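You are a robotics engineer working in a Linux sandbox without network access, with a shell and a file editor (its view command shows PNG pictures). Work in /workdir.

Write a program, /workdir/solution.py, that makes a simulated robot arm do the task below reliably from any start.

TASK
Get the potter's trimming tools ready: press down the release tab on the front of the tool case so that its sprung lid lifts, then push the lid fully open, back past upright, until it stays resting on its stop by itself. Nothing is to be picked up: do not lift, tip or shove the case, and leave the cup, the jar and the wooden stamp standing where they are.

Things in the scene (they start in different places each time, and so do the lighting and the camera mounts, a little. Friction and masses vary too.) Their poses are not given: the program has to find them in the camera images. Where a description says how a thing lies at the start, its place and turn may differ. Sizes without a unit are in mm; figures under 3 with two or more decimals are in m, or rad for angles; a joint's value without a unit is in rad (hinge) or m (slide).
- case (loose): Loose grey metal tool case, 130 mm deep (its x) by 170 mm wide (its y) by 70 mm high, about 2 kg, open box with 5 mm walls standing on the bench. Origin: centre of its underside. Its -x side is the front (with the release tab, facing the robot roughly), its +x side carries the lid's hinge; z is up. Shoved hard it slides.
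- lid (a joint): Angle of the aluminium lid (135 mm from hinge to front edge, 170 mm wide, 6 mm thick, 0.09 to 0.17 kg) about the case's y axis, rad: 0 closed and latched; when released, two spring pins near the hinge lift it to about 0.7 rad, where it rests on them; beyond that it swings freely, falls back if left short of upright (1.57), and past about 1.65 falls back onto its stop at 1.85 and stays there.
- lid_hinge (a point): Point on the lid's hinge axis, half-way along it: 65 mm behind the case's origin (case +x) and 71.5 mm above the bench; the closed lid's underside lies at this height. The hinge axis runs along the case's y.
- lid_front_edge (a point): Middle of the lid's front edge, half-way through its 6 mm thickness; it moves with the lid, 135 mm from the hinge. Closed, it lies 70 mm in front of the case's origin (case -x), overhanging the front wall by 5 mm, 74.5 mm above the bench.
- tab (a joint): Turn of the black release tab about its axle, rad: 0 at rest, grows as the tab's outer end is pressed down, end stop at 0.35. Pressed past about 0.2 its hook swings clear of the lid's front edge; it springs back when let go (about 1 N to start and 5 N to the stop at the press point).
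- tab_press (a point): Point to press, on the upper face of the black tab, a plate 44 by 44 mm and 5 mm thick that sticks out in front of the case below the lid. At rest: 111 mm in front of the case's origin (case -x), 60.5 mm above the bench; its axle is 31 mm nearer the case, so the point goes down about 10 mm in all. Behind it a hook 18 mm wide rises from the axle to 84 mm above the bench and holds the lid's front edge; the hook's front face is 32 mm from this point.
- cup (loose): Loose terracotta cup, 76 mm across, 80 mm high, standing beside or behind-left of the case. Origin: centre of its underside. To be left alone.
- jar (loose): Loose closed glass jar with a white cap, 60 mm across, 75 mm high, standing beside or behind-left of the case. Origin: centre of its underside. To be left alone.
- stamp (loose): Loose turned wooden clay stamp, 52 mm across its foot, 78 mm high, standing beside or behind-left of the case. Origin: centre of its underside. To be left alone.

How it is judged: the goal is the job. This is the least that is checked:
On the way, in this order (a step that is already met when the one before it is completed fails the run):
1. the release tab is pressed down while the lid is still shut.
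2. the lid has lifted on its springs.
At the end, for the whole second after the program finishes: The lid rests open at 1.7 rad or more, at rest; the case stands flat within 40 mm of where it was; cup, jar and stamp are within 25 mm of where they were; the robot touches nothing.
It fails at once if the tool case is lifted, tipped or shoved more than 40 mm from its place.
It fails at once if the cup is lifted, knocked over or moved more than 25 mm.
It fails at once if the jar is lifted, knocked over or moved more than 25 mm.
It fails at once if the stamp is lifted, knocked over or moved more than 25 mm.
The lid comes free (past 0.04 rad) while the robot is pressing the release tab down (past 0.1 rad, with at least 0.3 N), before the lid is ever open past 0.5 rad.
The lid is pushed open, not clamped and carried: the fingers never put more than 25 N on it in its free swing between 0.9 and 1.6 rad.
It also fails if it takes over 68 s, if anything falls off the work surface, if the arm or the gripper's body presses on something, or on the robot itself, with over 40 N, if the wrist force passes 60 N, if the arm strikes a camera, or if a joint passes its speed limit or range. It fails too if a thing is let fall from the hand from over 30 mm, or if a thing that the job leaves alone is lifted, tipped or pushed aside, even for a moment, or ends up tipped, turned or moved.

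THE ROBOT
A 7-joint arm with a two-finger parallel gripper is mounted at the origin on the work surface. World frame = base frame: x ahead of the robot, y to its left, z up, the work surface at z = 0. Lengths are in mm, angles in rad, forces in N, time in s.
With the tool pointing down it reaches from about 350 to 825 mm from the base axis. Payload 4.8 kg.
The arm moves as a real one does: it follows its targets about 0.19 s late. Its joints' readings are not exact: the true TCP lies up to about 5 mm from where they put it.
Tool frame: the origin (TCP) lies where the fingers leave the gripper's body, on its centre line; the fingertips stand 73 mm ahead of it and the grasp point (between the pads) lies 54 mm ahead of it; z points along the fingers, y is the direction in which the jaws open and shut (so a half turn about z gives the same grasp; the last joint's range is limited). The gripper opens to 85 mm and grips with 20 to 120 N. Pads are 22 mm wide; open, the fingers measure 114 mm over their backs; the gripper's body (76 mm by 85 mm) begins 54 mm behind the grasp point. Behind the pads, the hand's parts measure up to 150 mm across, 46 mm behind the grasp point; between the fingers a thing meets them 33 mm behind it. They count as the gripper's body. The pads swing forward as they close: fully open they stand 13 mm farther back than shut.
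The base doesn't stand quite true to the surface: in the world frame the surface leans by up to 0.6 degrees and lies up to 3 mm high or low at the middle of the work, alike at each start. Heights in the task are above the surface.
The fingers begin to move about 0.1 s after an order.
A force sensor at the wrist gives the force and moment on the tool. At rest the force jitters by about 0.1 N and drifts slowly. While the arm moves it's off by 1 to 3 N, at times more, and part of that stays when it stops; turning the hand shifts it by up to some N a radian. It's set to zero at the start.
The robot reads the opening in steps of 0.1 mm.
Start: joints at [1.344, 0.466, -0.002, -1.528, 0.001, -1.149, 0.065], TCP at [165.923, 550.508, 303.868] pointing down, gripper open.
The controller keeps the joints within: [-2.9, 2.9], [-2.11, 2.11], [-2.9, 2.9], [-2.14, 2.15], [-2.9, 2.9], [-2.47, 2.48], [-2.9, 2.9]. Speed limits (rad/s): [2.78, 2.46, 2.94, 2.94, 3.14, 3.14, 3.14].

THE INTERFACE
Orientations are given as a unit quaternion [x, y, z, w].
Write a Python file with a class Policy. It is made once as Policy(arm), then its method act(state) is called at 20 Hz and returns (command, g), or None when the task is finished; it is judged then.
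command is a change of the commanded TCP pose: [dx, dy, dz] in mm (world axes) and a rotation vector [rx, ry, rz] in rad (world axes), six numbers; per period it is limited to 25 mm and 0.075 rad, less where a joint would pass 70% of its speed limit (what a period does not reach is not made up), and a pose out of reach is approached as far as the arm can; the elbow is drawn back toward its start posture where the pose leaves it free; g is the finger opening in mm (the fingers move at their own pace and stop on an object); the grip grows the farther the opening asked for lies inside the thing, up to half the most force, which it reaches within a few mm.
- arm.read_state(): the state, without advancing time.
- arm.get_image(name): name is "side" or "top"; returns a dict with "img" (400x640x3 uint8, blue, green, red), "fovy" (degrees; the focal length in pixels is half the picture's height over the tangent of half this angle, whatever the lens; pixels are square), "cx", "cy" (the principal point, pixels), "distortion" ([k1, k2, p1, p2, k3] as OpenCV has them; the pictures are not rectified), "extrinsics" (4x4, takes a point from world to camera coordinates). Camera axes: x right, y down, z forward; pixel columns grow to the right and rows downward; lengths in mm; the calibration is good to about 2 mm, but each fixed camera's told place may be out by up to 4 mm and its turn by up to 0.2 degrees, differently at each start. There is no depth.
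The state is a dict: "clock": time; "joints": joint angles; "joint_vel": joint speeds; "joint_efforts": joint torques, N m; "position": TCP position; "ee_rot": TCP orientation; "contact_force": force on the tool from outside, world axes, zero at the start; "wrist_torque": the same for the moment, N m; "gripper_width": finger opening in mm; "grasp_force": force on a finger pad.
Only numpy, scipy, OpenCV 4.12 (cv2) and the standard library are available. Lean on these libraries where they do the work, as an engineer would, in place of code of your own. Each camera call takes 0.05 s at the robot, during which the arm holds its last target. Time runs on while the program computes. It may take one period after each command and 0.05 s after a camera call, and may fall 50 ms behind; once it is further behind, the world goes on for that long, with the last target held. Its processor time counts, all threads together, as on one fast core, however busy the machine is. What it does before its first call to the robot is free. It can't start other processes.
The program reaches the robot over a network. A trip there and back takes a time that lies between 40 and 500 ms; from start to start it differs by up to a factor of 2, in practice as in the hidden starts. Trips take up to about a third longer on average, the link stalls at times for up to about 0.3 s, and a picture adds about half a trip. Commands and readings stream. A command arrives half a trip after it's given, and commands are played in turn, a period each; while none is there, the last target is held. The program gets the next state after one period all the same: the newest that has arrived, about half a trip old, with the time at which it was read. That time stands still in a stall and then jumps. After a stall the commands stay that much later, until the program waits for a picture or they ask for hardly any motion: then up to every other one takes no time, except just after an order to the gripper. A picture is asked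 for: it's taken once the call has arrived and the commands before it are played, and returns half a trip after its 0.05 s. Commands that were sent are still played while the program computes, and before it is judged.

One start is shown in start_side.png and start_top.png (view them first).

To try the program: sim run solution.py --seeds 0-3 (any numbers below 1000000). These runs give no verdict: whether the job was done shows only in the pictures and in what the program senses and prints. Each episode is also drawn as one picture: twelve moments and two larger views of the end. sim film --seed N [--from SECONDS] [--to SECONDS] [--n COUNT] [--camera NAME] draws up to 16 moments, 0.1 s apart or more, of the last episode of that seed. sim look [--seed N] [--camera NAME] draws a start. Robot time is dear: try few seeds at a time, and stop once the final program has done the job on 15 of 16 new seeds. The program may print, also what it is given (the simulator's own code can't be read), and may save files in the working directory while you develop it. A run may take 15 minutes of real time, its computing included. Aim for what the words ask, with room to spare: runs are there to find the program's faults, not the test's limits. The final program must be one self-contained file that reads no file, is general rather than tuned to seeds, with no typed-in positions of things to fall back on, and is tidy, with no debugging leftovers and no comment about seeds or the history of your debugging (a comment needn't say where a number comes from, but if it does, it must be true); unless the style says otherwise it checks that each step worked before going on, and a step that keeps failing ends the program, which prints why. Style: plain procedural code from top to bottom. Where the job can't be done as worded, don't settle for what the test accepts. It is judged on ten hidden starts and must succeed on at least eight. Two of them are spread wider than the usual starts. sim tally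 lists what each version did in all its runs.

View /workdir/start_side.png

View /workdir/start_top.png

```bash
cd /workdir; ls -la; sim --help; sim run --help; sim look --help; sim film --help; nproc; python3 -c "import cv2,scipy,matplotlib;print(1)"
```

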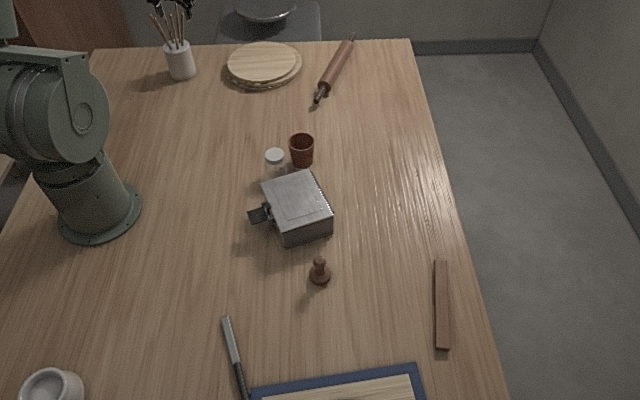

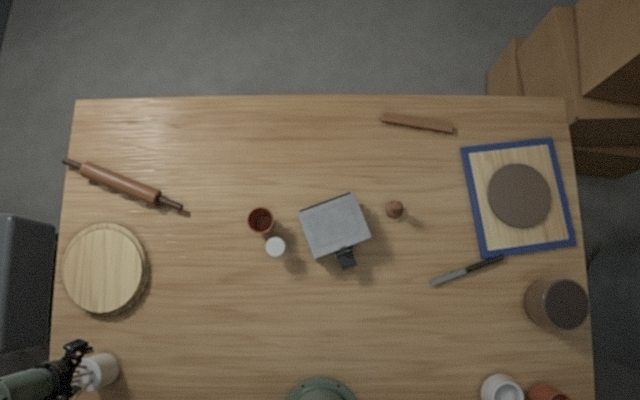

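```text
total 716
drwxr-xr-x  3 agent agent   4096 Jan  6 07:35 .
drwxr-xr-x 23 root  root    4096 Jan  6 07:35 ..
drwxr-xr-x  2 agent agent   4096 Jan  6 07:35 pics
-rw-r--r--  1 agent agent 365097 Jan  1  1970 start_side.png
-rw-r--r--  1 agent agent 351049 Jan  1  1970 start_top.png
usage: sim [-h] {run,look,film,tally} ...

positional arguments:
  {run,look,film,tally}

options:
  -h, --help            show this help message and exit
usage: sim run [-h] [--seeds SEEDS] [--film] program

positional arguments:
  program

options:
  -h, --help     show this help message and exit
  --seeds SEEDS
  --film
usage: sim look [-h] [--seed SEED] [--camera CAMERA]

options:
  -h, --help       show this help message and exit
  --seed SEED
  --camera CAMERA
usage: sim film [-h] [--seed SEED] [--from START] [--to STOP] [--n N]
                [--camera CAMERA]

options:
  -h, --help       show this help message and exit
  --seed SEED
  --from START
  --to STOP
  --n N
  --camera CAMERA
4
Traceback (most recent call last):
  File "<string>", line 1, in <module>
    import cv2,scipy,matplotlib;print(1)
    ^^^^^^^^^^^^^^^^^^^^^^^^^^^
ModuleNotFoundError: No module named 'matplotlib'
```

```bash
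cd /workdir; mkdir -p data; cat > cap.py <<'E'
import numpy as np, pickle, time, os
class Policy:
    def __init__(s, arm):
        s.arm=arm
    def act(s, st):
        d={'st':st}
        for n in ('top','side'):
            d[n]=[s.arm.get_image(n) for i in range(2)]
        k=len(os.listdir('/workdir/data'))
        pickle.dump(d,open('/workdir/data/c%d_%d.pkl'%(k,time.time_ns()%100000),'wb'))
        print(st, s.arm.read_state()['clock'])
        for n in ('top','side'):
            print({k:v for k,v in d[n][0].items() if k!='img'})
        return None
E
time sim run cap.py --seeds 0-3; ls data pics; sim look --seed 5; sim tally
```

```text
seed 0: ran (3.05 s)
  peaks (forces smoothed over 0.04 s; joint_speed as a share of its limit): {'wrist_N': 0.02, 'joint_speed': 0.0}
  printed:
    {'clock': 0.0, 'joints': array([ 1.34439458e+00,  4.66218428e-01, -1.52638163e-03, -1.52818983e+00,
            8.61286605e-04, -1.14870406e+00,  6.46027789e-02]), 'joint_vel': array([-0.00284597, -0.00120052, -0.00217219, -0.000341  ,  0.00114794,
            0.00461813,  0.00057545]), 'joint_efforts': array([ 2.46009896e-01, -7.34827939e+01, -4.47431829e+00,  3.80886258e+01,
           -1.21280534e+00,  3.75277009e-03,  8.76914616e-03]), 'position': array([165.79494825, 550.18798666, 303.19528791]), 'ee_rot': array([ 8.02658808e-01,  5.96437975e-01, -6.11193665e-04,  4.53657512e-04]), 'contact_force': array([0., 0., 0.]), 'wrist_torque': array([-0.00138404, -0.00089525, -0.00208182]), 'grasp_force': 0.0, 'gripper_width': 85.38600000000001} 1.6167
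    {'fovy': 50.9863303140109, 'cx': 318.2716518862366, 'cy': 199.48974892696396, 'distortion': array([-0.10188235,  0.        ,  0.        ,  0.        ,  0.        ]), 'extrinsics': array([[-5.88092786e-03, -9.99950695e-01,  8.00139462e-03,
            -1.70589871e+01],
           [-9.79426055e-01,  4.14577069e-03, -2.01760789e-01,
             5.94330120e+02],
           [ 2.01717669e-01, -9.02331501e-03, -9.79402145e-01,
             1.09536671e+03],
           [ 0.00000000e+00,  0.00000000e+00,  0.00000000e+00,
             1.00000000e+00]])}
    {'fovy': 47.20677358936125, 'cx': 321.80104630058236, 'cy': 196.41036701792603, 'distortion': array([-0.016291,  0.      ,  0.      ,  0.      ,  0.      ]), 'extrinsics': array([[ 9.99757512e-01, -1.94854185e-02,  1.02584487e-02,
            -5.94996569e+02],
           [-8.30628218e-03, -7.65130230e-01, -6.43821976e-01,
             3.90349977e+01],
           [ 2.03941898e-02,  6.43580647e-01, -7.65106547e-01,
             1.19293314e+03],
           [ 0.00000000e+00,  0.00000000e+00,  0.00000000e+00,
             1.00000000e+00]])}
seed 1: ran (2.99 s)
  peaks (forces smoothed over 0.04 s; joint_speed as a share of its limit): {'wrist_N': 0.02, 'joint_speed': 0.0}
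  printed:
    {'clock': 0.0, 'joints': array([ 1.34439639e+00,  4.66220084e-01, -1.52890232e-03, -1.52819163e+00,
            8.61797195e-04, -1.14869928e+00,  6.45992063e-02]), 'joint_vel': array([-0.00243975, -0.00016886,  0.00312779,  0.0020622 ,  0.00149665,
            0.00250951,  0.00137132]), 'joint_efforts': array([ 2.47288595e-01, -7.34732792e+01, -4.46974421e+00,  3.80999520e+01,
           -1.20432973e+00,  7.40709528e-03,  8.62017098e-03]), 'position': array([165.79516459, 550.18817006, 303.19381652]), 'ee_rot': array([ 8.02657939e-01,  5.96439146e-01, -6.10471532e-04,  4.53482745e-04]), 'contact_force': array([0., 0., 0.]), 'wrist_torque': array([ 0.00205436, -0.00470029,  0.00139063]), 'grasp_force': 0.0, 'gripper_width': 85.38600000000001} 1.525
    {'fovy': 50.9863303140109, 'cx': 318.2716518862366, 'cy': 199.48974892696396, 'distortion': array([-0.10188235,  0.        ,  0.        ,  0.        ,  0.        ]), 'extrinsics': array([[-4.12013390e-02, -9.99148746e-01, -2.05730623e-03,
             1.70721269e+01],
           [-9.76941499e-01,  4.07171466e-02, -2.09588697e-01,
             5.92671979e+02],
           [ 2.09494051e-01, -6.62546711e-03, -9.77787475e-01,
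             1.11591862e+03],
           [ 0.00000000e+00,  0.00000000e+00,  0.00000000e+00,
             1.00000000e+00]])}
    {'fovy': 47.20677358936125, 'cx': 321.80104630058236, 'cy': 196.41036701792603, 'distortion': array([-0.016291,  0.      ,  0.      ,  0.      ,  0.      ]), 'extrinsics': array([[ 9.98863632e-01, -4.55855751e-02, -1.39068046e-02,
            -5.89833293e+02],
           [-4.40120519e-02, -7.70317480e-01, -6.36139858e-01,
             6.84803169e+01],
           [ 1.82861466e-02,  6.36029037e-01, -7.71448431e-01,
             1.19603813e+03],
           [ 0.00000000e+00,  0.00000000e+00,  0.00000000e+00,
             1.00000000e+00]])}
seed 2: ran (2.47 s)
  peaks (forces smoothed over 0.04 s; joint_speed as a share of its limit): {'wrist_N': 0.02, 'joint_speed': 0.0}
  printed:
    {'clock': 0.0, 'joints': array([ 1.34439882e+00,  4.66220146e-01, -1.52773982e-03, -1.52819000e+00,
            8.59830703e-04, -1.14869783e+00,  6.46004109e-02]), 'joint_vel': array([ 0.00166367,  0.00093951,  0.00179323, -0.00236621,  0.00115372,
            0.00109207,  0.00051261]), 'joint_efforts': array([ 2.45838247e-01, -7.34820127e+01, -4.48396474e+00,  3.80885220e+01,
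           -1.21019868e+00,  4.39852167e-03, -1.52254504e-03]), 'position': array([165.79404525, 550.18993176, 303.19441314]), 'ee_rot': array([ 8.02657023e-01,  5.96440381e-01, -6.08908954e-04,  4.52992180e-04]), 'contact_force': array([0., 0., 0.]), 'wrist_torque': array([ 0.00051738,  0.00269923, -0.0014701 ]), 'grasp_force': 0.0, 'gripper_width': 85.38600000000001} 1.1
    {'fovy': 50.9863303140109, 'cx': 318.2716518862366, 'cy': 199.48974892696396, 'distortion': array([-0.10188235,  0.        ,  0.        ,  0.        ,  0.        ]), 'extrinsics': array([[-1.10678002e-01, -9.93820014e-01,  8.49467041e-03,
             4.71438164e+01],
           [-9.72653296e-01,  1.06556743e-01, -2.06376418e-01,
             5.95372401e+02],
           [ 2.04195850e-01, -3.11036988e-02, -9.78435800e-01,
             1.12006656e+03],
           [ 0.00000000e+00,  0.00000000e+00,  0.00000000e+00,
             1.00000000e+00]])}
    {'fovy': 47.20677358936125, 'cx': 321.80104630058236, 'cy': 196.41036701792603, 'distortion': array([-0.016291,  0.      ,  0.      ,  0.      ,  0.      ]), 'extrinsics': array([[ 9.99242368e-01, -3.65644350e-02,  1.33315974e-02,
            -6.05341035e+02],
           [-2.06130160e-02, -7.87775444e-01, -6.15617538e-01,
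             3.79418157e+01],
           [ 3.30120125e-02,  6.14876322e-01, -7.87932304e-01,
             1.20312880e+03],
           [ 0.00000000e+00,  0.00000000e+00,  0.00000000e+00,
             1.00000000e+00]])}
seed 3: ran (2.44 s)
  peaks (forces smoothed over 0.04 s; joint_speed as a share of its limit): {'wrist_N': 0.02, 'joint_speed': 0.0}
  printed:
    {'clock': 0.0, 'joints': array([ 1.34439707e+00,  4.66219821e-01, -1.52954512e-03, -1.52819021e+00,
            8.64229868e-04, -1.14870023e+00,  6.46009809e-02]), 'joint_vel': array([ 0.00021362,  0.00148777, -0.00041975, -0.00171942, -0.00019214,
           -0.00128936,  0.00015034]), 'joint_efforts': array([ 2.55498184e-01, -7.34779495e+01, -4.47899720e+00,  3.80798326e+01,
           -1.21044604e+00,  9.92111315e-03,  1.06059371e-02]), 'position': array([165.79454343, 550.18858364, 303.19438974]), 'ee_rot': array([ 8.02658734e-01,  5.96438076e-01, -6.10814743e-04,  4.52509056e-04]), 'contact_force': array([0., 0., 0.]), 'wrist_torque': array([-0.00136727, -0.00190075, -0.00290658]), 'grasp_force': 0.0, 'gripper_width': 85.38600000000001} 1.0667
    {'fovy': 50.9863303140109, 'cx': 318.2716518862366, 'cy': 199.48974892696396, 'distortion': array([-0.10188235,  0.        ,  0.        ,  0.        ,  0.        ]), 'extrinsics': array([[ 2.30323367e-02, -9.99734075e-01, -1.13626064e-03,
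            -5.77411040e+00],
           [-9.84260733e-01, -2.24766297e-02, -1.75287220e-01,
             5.76905107e+02],
           [ 1.75215068e-01,  5.15565101e-03, -9.84516683e-01,
             1.13634668e+03],
           [ 0.00000000e+00,  0.00000000e+00,  0.00000000e+00,
             1.00000000e+00]])}
    {'fovy': 47.20677358936125, 'cx': 321.80104630058236, 'cy': 196.41036701792603, 'distortion': array([-0.016291,  0.      ,  0.      ,  0.      ,  0.      ]), 'extrinsics': array([[ 9.99529929e-01, -2.88054077e-02,  1.04961339e-02,
            -5.81041455e+02],
           [-1.56033224e-02, -7.72668293e-01, -6.34618189e-01,
             4.52013797e+01],
           [ 2.63904655e-02,  6.34156099e-01, -7.72754544e-01,
             1.17593949e+03],
           [ 0.00000000e+00,  0.00000000e+00,  0.00000000e+00,
             1.00000000e+00]])}
4 run
data:
c0_64304.pkl
c1_98546.pkl
c2_28647.pkl
c3_21687.pkl

pics:
picture: /workdir/pics/look_1.png
version 1, cap.py: 4 runs, on seeds 0-3; peak wrist force 0 N, highest fall 0 mm, largest shift of a thing to be left alone 0 mm
The program as it stands hasn't run.

real	0m4.200s
user	0m0.017s
sys	0m0.009s
```

```bash
cd /workdir; sim run cap.py --seeds 4-11 | grep seed; ls data pics; cat > view.py <<'E'
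import pickle,glob,cv2,numpy as np
fs=sorted(glob.glob('data/c*.pkl'),key=lambda f:int(f[6:].split('_')[0]))
for n in('top','side'):
    T=[]
    for f in fs:
        d=pickle.load(open(f,'rb'));im=d[n][0]['img']
        T.append(cv2.resize(im[130:330,200:440] if n=='top' else im[110:310,190:430],None,fx=2,fy=2,interpolation=cv2.INTER_CUBIC))
    cv2.imwrite(n+'.png',np.vstack([np.hstack(T[i:i+4]) for i in range(0,12,4)]))
E
python3 view.py
```

View /workdir/top.png

View /workdir/side.png

```text
seed 4: ran (2.84 s)
seed 5: ran (2.92 s)
seed 6: ran (2.81 s)
seed 7: ran (2.93 s)
seed 8: ran (2.48 s)
seed 9: ran (3.13 s)
seed 10: ran (2.68 s)
seed 11: ran (3.06 s)
data:
c0_64304.pkl
c10_4742.pkl
c11_39936.pkl
c1_98546.pkl
c2_28647.pkl
c3_21687.pkl
c4_54186.pkl
c5_3342.pkl
c6_61107.pkl
c7_96372.pkl
c8_32394.pkl
c9_3785.pkl

pics:
look_1.png
```

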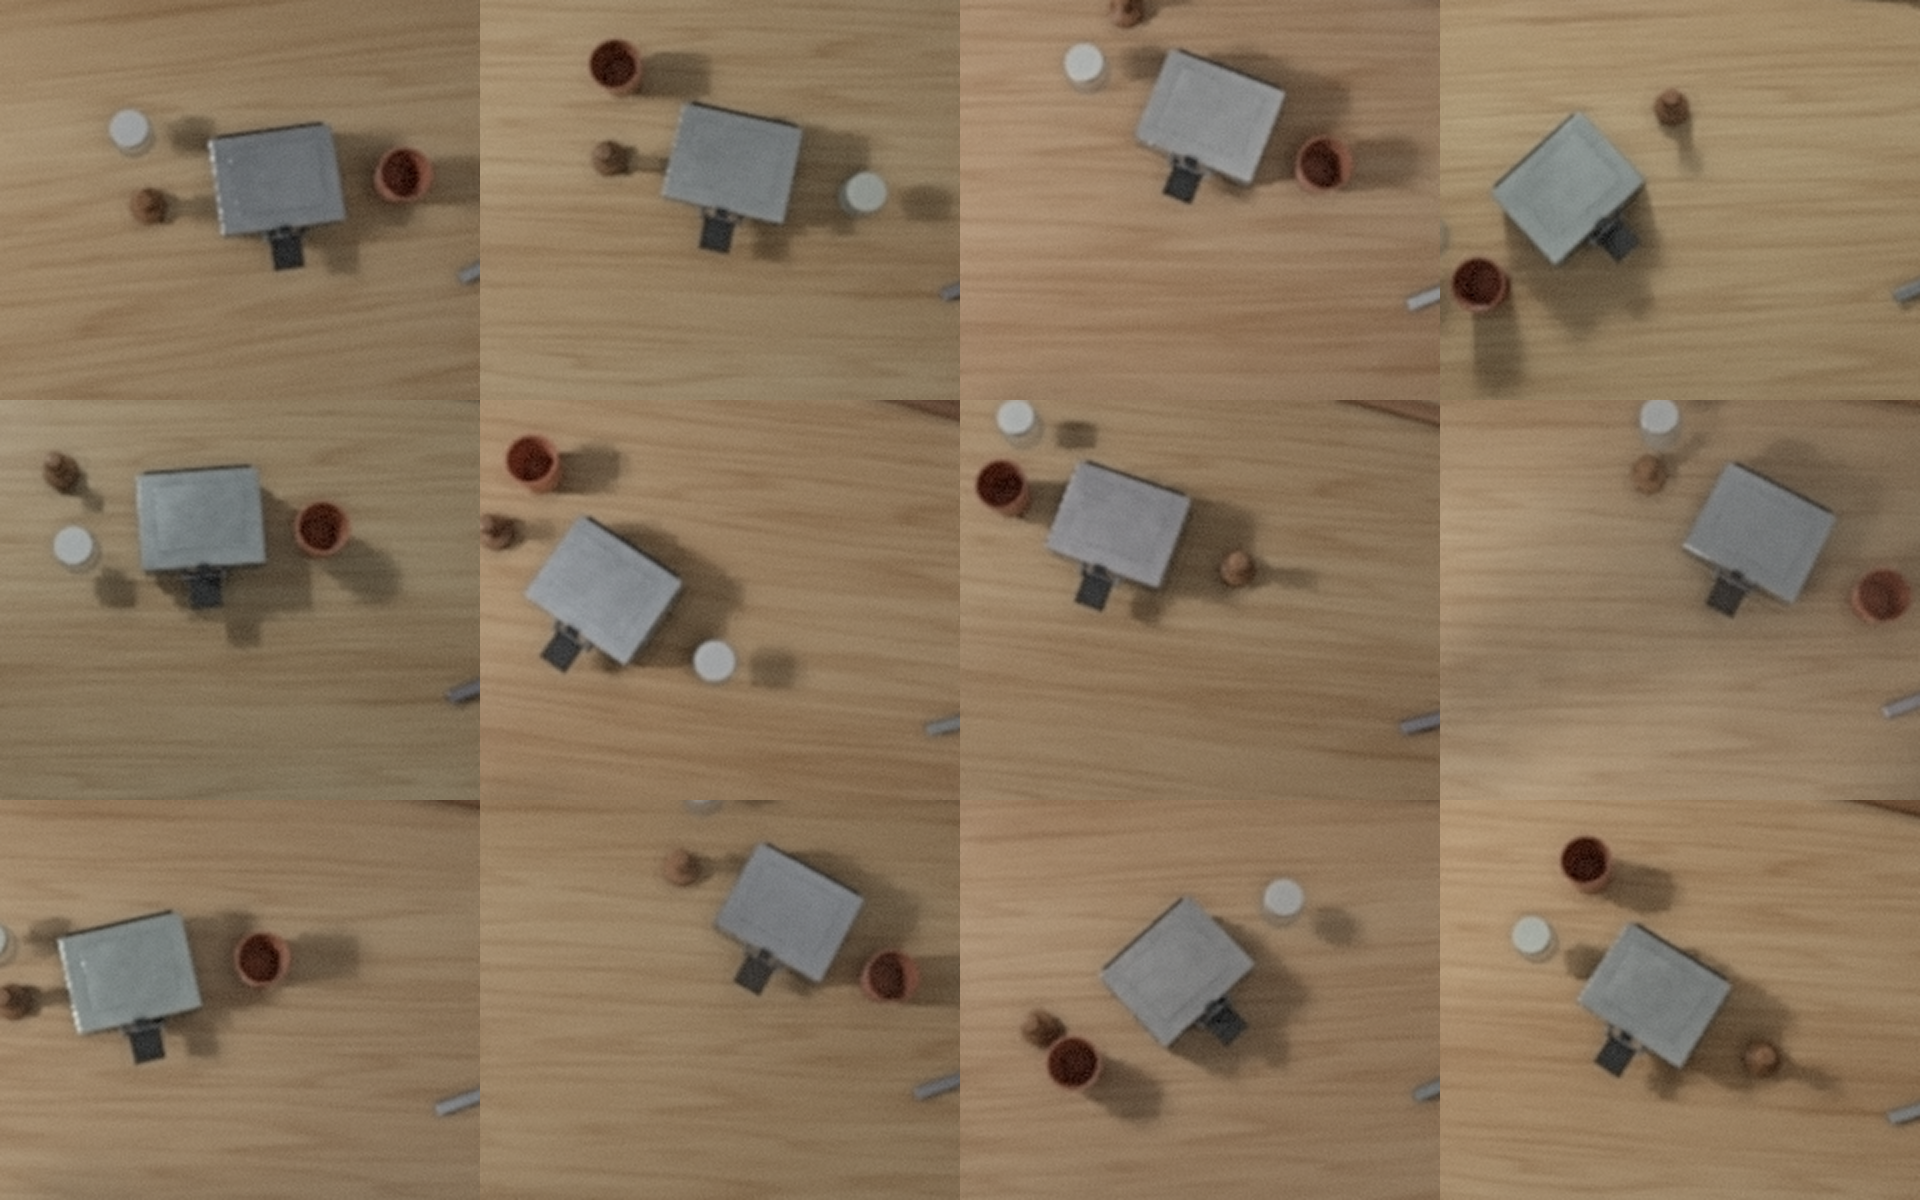

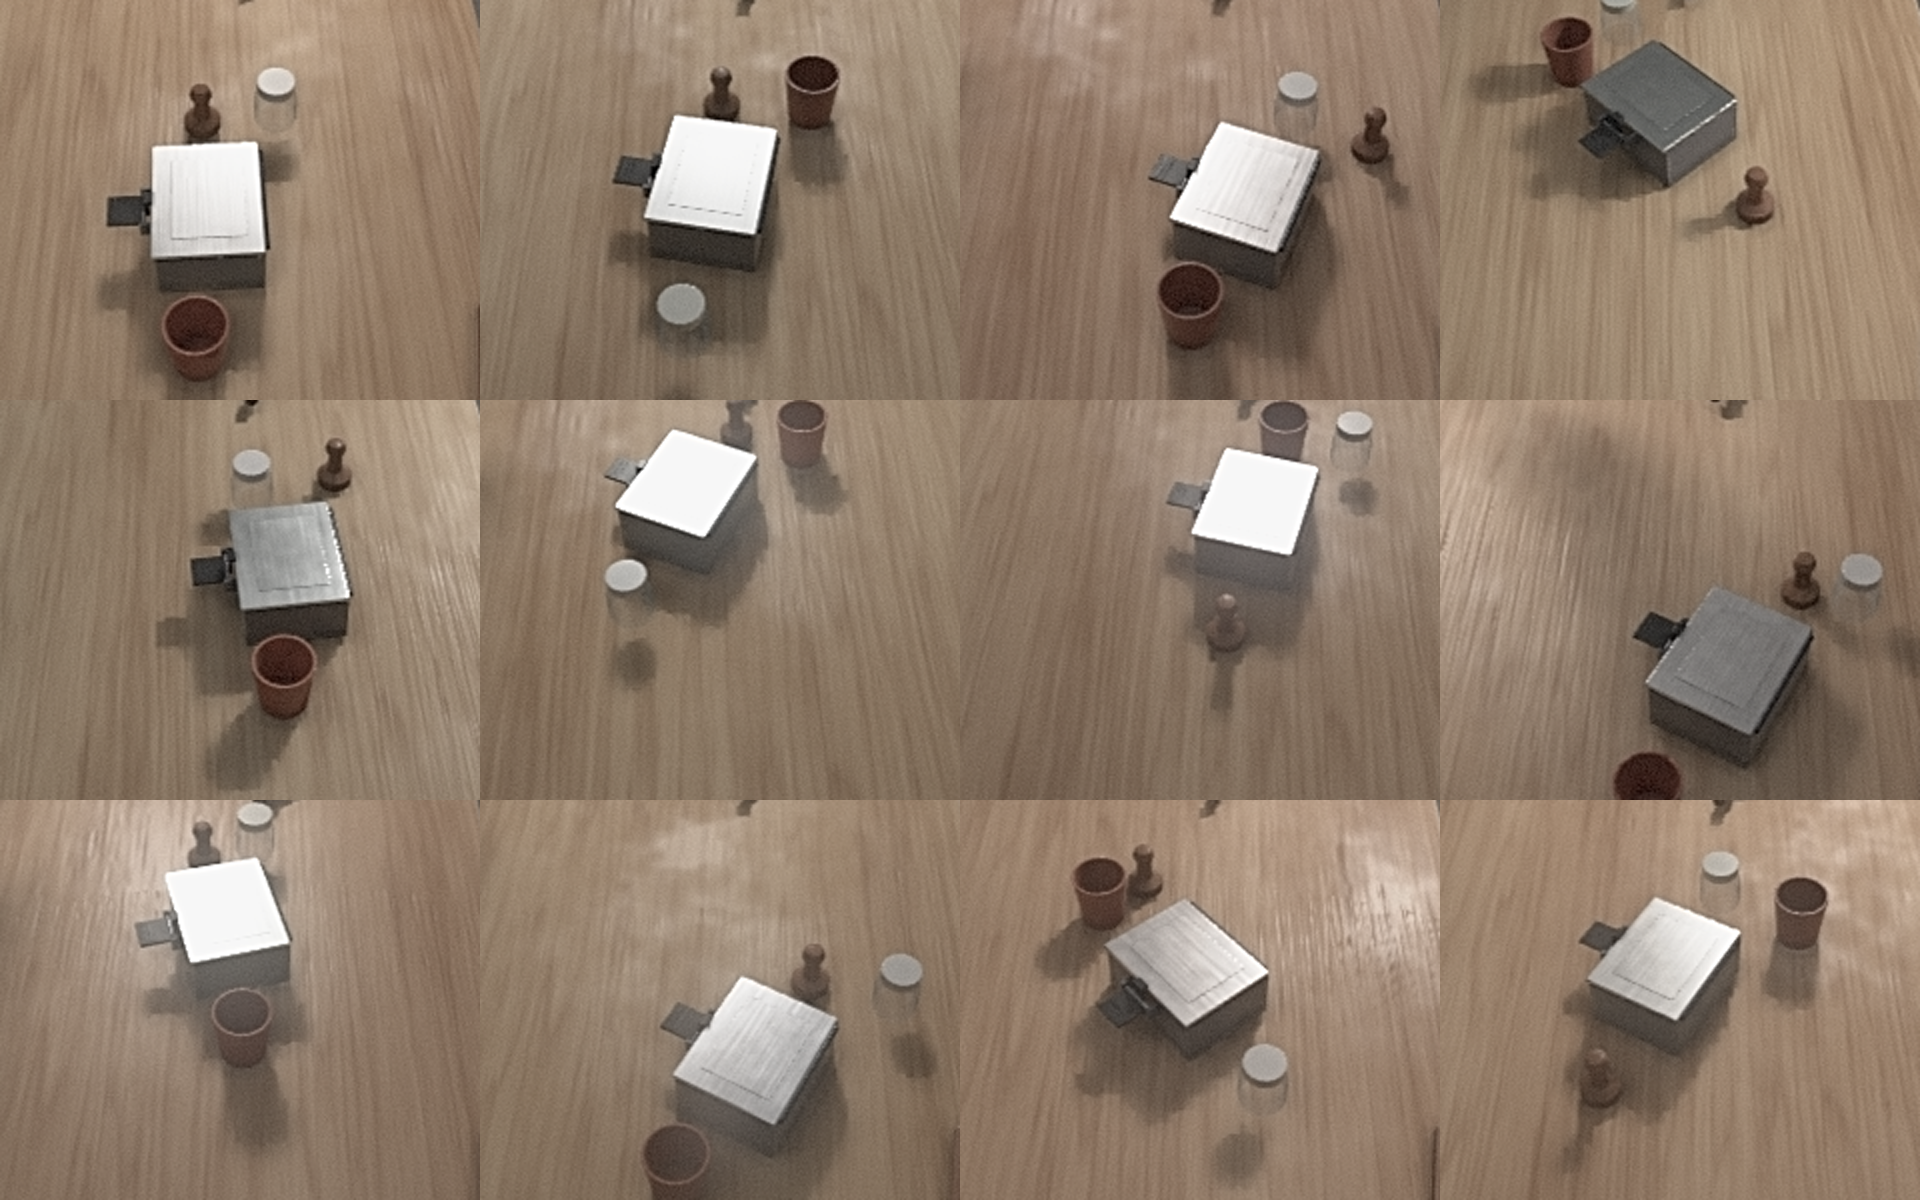

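```bash
cd /workdir; cat > vis.py <<'E'
import cv2
import numpy as np
from scipy.ndimage import map_coordinates
from scipy.optimize import minimize
from scipy.spatial.transform import Rotation

# Case geometry in the case's frame (x to the back, z up), mm and rad.
HINGE = np.array([65.0, 0.0, 71.5])
LID_LENGTH, LID_HALF_WIDTH, LID_THICKNESS = 135.0, 85.0, 6.0
TAB_PRESS = np.array([-111.0, 0.0, 60.5])
TAB_HALF = 22.0


def to_world(case, points):
    """Case-frame points in the world; case is (x, y, yaw)."""
    return Rotation.from_euler("z", case[2]).apply(points) + [case[0], case[1], 0.0]


def lid_point(angle, radius, y=0.0, height=0.0):
    """Case-frame point at a radius from the hinge and a height over the lid's underside."""
    c, s = np.cos(angle), np.sin(angle)
    return HINGE + [height * s - radius * c, y, height * c + radius * s]


def project(shot, points):
    """Pixels (column, row) of world points."""
    focal = shot["img"].shape[0] / 2 / np.tan(np.radians(shot["fovy"]) / 2)
    matrix = np.array([[focal, 0, shot["cx"]], [0, focal, shot["cy"]], [0, 0, 1]])
    pose = np.asarray(shot["extrinsics"], float)
    pixels, _ = cv2.projectPoints(np.asarray(points, float).reshape(-1, 3), cv2.Rodrigues(pose[:3, :3])[0],
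                                  pose[:3, 3], matrix, np.asarray(shot["distortion"], float))
    return pixels.reshape(-1, 2)


def search_case(shot):
    """Rough case pose and match quality from the top picture: a grey lid with a dark tab on wood."""
    cell = 4.0
    xs, ys = np.arange(150.0, 1000.0, cell), np.arange(-550.0, 550.0, cell)
    gx, gy = np.meshgrid(xs, ys, indexing="ij")
    grid = np.dstack([gx, gy, np.full_like(gx, HINGE[2])])
    pixels = project(shot, grid).reshape(*gx.shape, 2).astype(np.float32)
    plan = cv2.remap(cv2.GaussianBlur(shot["img"], (0, 0), 0.8), pixels, None, cv2.INTER_LINEAR).astype(np.float32)
    brightness = plan.sum(axis=2) + 1.0
    warmth = (plan[..., 2] - plan[..., 0]) / brightness
    grey = np.clip(1.0 - warmth / np.median(warmth), 0.0, 1.0)
    dark = np.clip(1.0 - brightness / np.median(brightness), 0.0, 1.0)

    offsets = np.arange(-40, 41) * cell
    ox, oy = np.meshgrid(offsets, offsets, indexing="ij")
    best_quality, best_case = -np.inf, None
    for yaw in np.radians(np.arange(-90.0, 91.0, 4.0)):
        u, v = ox * np.cos(yaw) + oy * np.sin(yaw), oy * np.cos(yaw) - ox * np.sin(yaw)
        off_lid = np.maximum(abs(u - HINGE[0] + LID_LENGTH / 2) - LID_LENGTH / 2, abs(v) - LID_HALF_WIDTH)
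        off_tab = np.maximum(abs(u - TAB_PRESS[0]), abs(v)) - TAB_HALF
        lid, tab = off_lid < 0, off_tab < 0
        around = (off_lid > 4) & (off_lid < 30) & (off_tab > 12)
        quality = (cv2.filter2D(grey, -1, lid / lid.sum() - around / around.sum())
                   + 0.5 * cv2.filter2D(dark, -1, tab / tab.sum() - lid / lid.sum()))
        i, j = np.unravel_index(quality.argmax(), quality.shape)
        if quality[i, j] > best_quality:
            best_quality, best_case = quality[i, j], np.array([xs[i], ys[j], yaw])
    return best_case, best_quality


def edge_strength(shot, image, case, segments):
    """Mean colour step across each of the case-frame line segments, as the picture shows it."""
    ends = np.asarray(segments, float)
    along = np.linspace(0.08, 0.92, 24)[None, :, None]
    points = ends[:, :1] + along * (ends[:, 1:] - ends[:, :1])
    pixels = project(shot, to_world(case, points.reshape(-1, 3))).reshape(len(ends), -1, 2)
    direction = pixels[:, -1] - pixels[:, 0]
    normal = (direction[:, ::-1] * [1, -1] / np.linalg.norm(direction, axis=1, keepdims=True))[:, None]
    sides = np.stack([pixels + normal, pixels - normal])
    colours = np.stack([map_coordinates(channel, [sides[..., 1], sides[..., 0]], order=1, mode="nearest")
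                        for channel in image], axis=-1)
    return np.linalg.norm((colours[0] - colours[1]).mean(axis=1), axis=1)


def edge_image(shot):
    """Log brightness and a colour channel that sets metal off from wood."""
    blue, green, red = np.log(cv2.GaussianBlur(shot["img"].astype(np.float32), (0, 0), 0.7) + 20.0).transpose(2, 0, 1)
    return green, 3.0 * (red - blue)


def lid_edges(angle, height=LID_THICKNESS):
    """The lid's two sides and its front edge."""
    corners = [lid_point(angle, radius, y, height) for radius, y in
               ((0, -LID_HALF_WIDTH), (LID_LENGTH, -LID_HALF_WIDTH), (LID_LENGTH, LID_HALF_WIDTH), (0, LID_HALF_WIDTH))]
    return list(zip(corners, corners[1:]))


def refine_case(shot, case):
    """Fit the outlines of the shut lid and of the tab to one picture."""
    corners = TAB_PRESS + TAB_HALF * np.array([[1, -1, 0], [-1, -1, 0], [-1, 1, 0], [1, 1, 0]])
    segments = lid_edges(0.0) + list(zip(corners, corners[1:]))
    image = edge_image(shot)
    scale = np.array([1.0, 1.0, 0.01])
    def cost(shift):
        return -np.sqrt(edge_strength(shot, image, case + shift * scale, segments)).mean()
    start = min((np.array([dx, dy, 0.0]) for dx in range(-12, 13, 3) for dy in range(-12, 13, 3)), key=cost)
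    fit = minimize(cost, start, method="Nelder-Mead",
                   options=dict(initial_simplex=start + np.vstack([np.zeros(3), 2 * np.eye(3)]), xatol=0.1, fatol=1e-3))
    return case + fit.x * scale
E
cat > tv.py <<'E'
from vis import *
import pickle,glob,time
fs=sorted(glob.glob('data/c*.pkl'),key=lambda f:int(f[6:].split('_')[0]))
T=[]
for f in fs:
    d=pickle.load(open(f,'rb'));t=time.process_time()
    c,q=search_case(d['top'][0]);t1=time.process_time()
    a=refine_case(d['top'][0],c);a2=refine_case(d['top'][1],c);b=refine_case(d['side'][0],a)
    np.set_printoptions(precision=3,suppress=True)
    print(c,round(q,2),a-c,a2-a,b-a,round(t1-t,2),round(time.process_time()-t1,2))
    for n,p in(('top',a),('side',b)):
        s=d[n][0];m=project(s,to_world(p,[[-25,0,60]]))[0].astype(int)-60
        im=cv2.resize(s['img'][m[1]:m[1]+120,m[0]:m[0]+120],None,fx=3,fy=3,interpolation=cv2.INTER_CUBIC)
        cs=TAB_PRESS + TAB_HALF * np.array([[1, -1, 0], [-1, -1, 0], [-1, 1, 0], [1, 1, 0]])
        for e in lid_edges(0)+list(zip(cs,cs[1:])):
            px=((project(s,to_world(p,np.array(e)))-m+.5)*3-.5).round().astype(int)
            cv2.line(im,tuple(px[0]),tuple(px[1]),(0,255,0),1)
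        T.append(im)
cv2.imwrite('o.png',np.vstack([np.hstack(T[i:i+6]) for i in range(0,24,6)]))
E
python3 tv.py
```

View /workdir/o.png

```text
[538.    -66.      0.035] 1.14 [3.696 1.25  0.007] [0.293 0.147 0.002] [-7.513  1.73   0.008] 0.21 0.06
[546.    -14.     -0.175] 1.19 [-0.296 -1.953 -0.03 ] [-0.606  0.019 -0.002] [-1.458  2.058  0.027] 0.2 0.06
[630.    -38.     -0.384] 1.17 [ 4.74  -3.258 -0.006] [0.037 0.009 0.   ] [-11.471   3.284  -0.012] 0.2 0.06
[534.    150.      0.733] 1.17 [-1.486 -0.833  0.003] [-0.149 -0.249 -0.005] [  8.204 -10.36   -0.028] 0.2 0.06
[618.     34.      0.035] 1.2 [-1.008  0.749  0.021] [-0.178  0.021 -0.001] [0.23  1.352 0.02 ] 0.2 0.05
[506.    150.     -0.454] 1.1 [ 4.287 -3.889 -0.027] [ 0.075 -0.014  0.001] [-7.116  7.584 -0.004] 0.2 0.06
[610.    110.     -0.244] 1.13 [-0.528  0.276 -0.004] [0.034 0.043 0.001] [-1.449  3.9    0.004] 0.2 0.06
[ 614.    -138.      -0.454] 1.14 [ 3.142 -1.471 -0.028] [-0.035 -0.056  0.001] [3.861 3.789 0.013] 0.2 0.06
[546.    122.      0.244] 1.13 [-2.46  -0.267  0.024] [ 0.036 -0.103 -0.001] [-2.436 -4.47   0.018] 0.2 0.06
[ 622.    -126.      -0.454] 1.13 [-0.315 -1.581 -0.036] [-0.459  0.124 -0.001] [-6.695 11.927  0.022] 0.2 0.05
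[562.     18.      0.663] 1.14 [-2.115  0.557  0.035] [0.149 0.225 0.   ] [-8.067  1.947 -0.005] 0.2 0.06
[514.     26.     -0.524] 1.16 [ 4.42  -0.914  0.025] [ 0.005  0.036 -0.   ] [-0.759  6.56   0.019] 0.2 0.06
```

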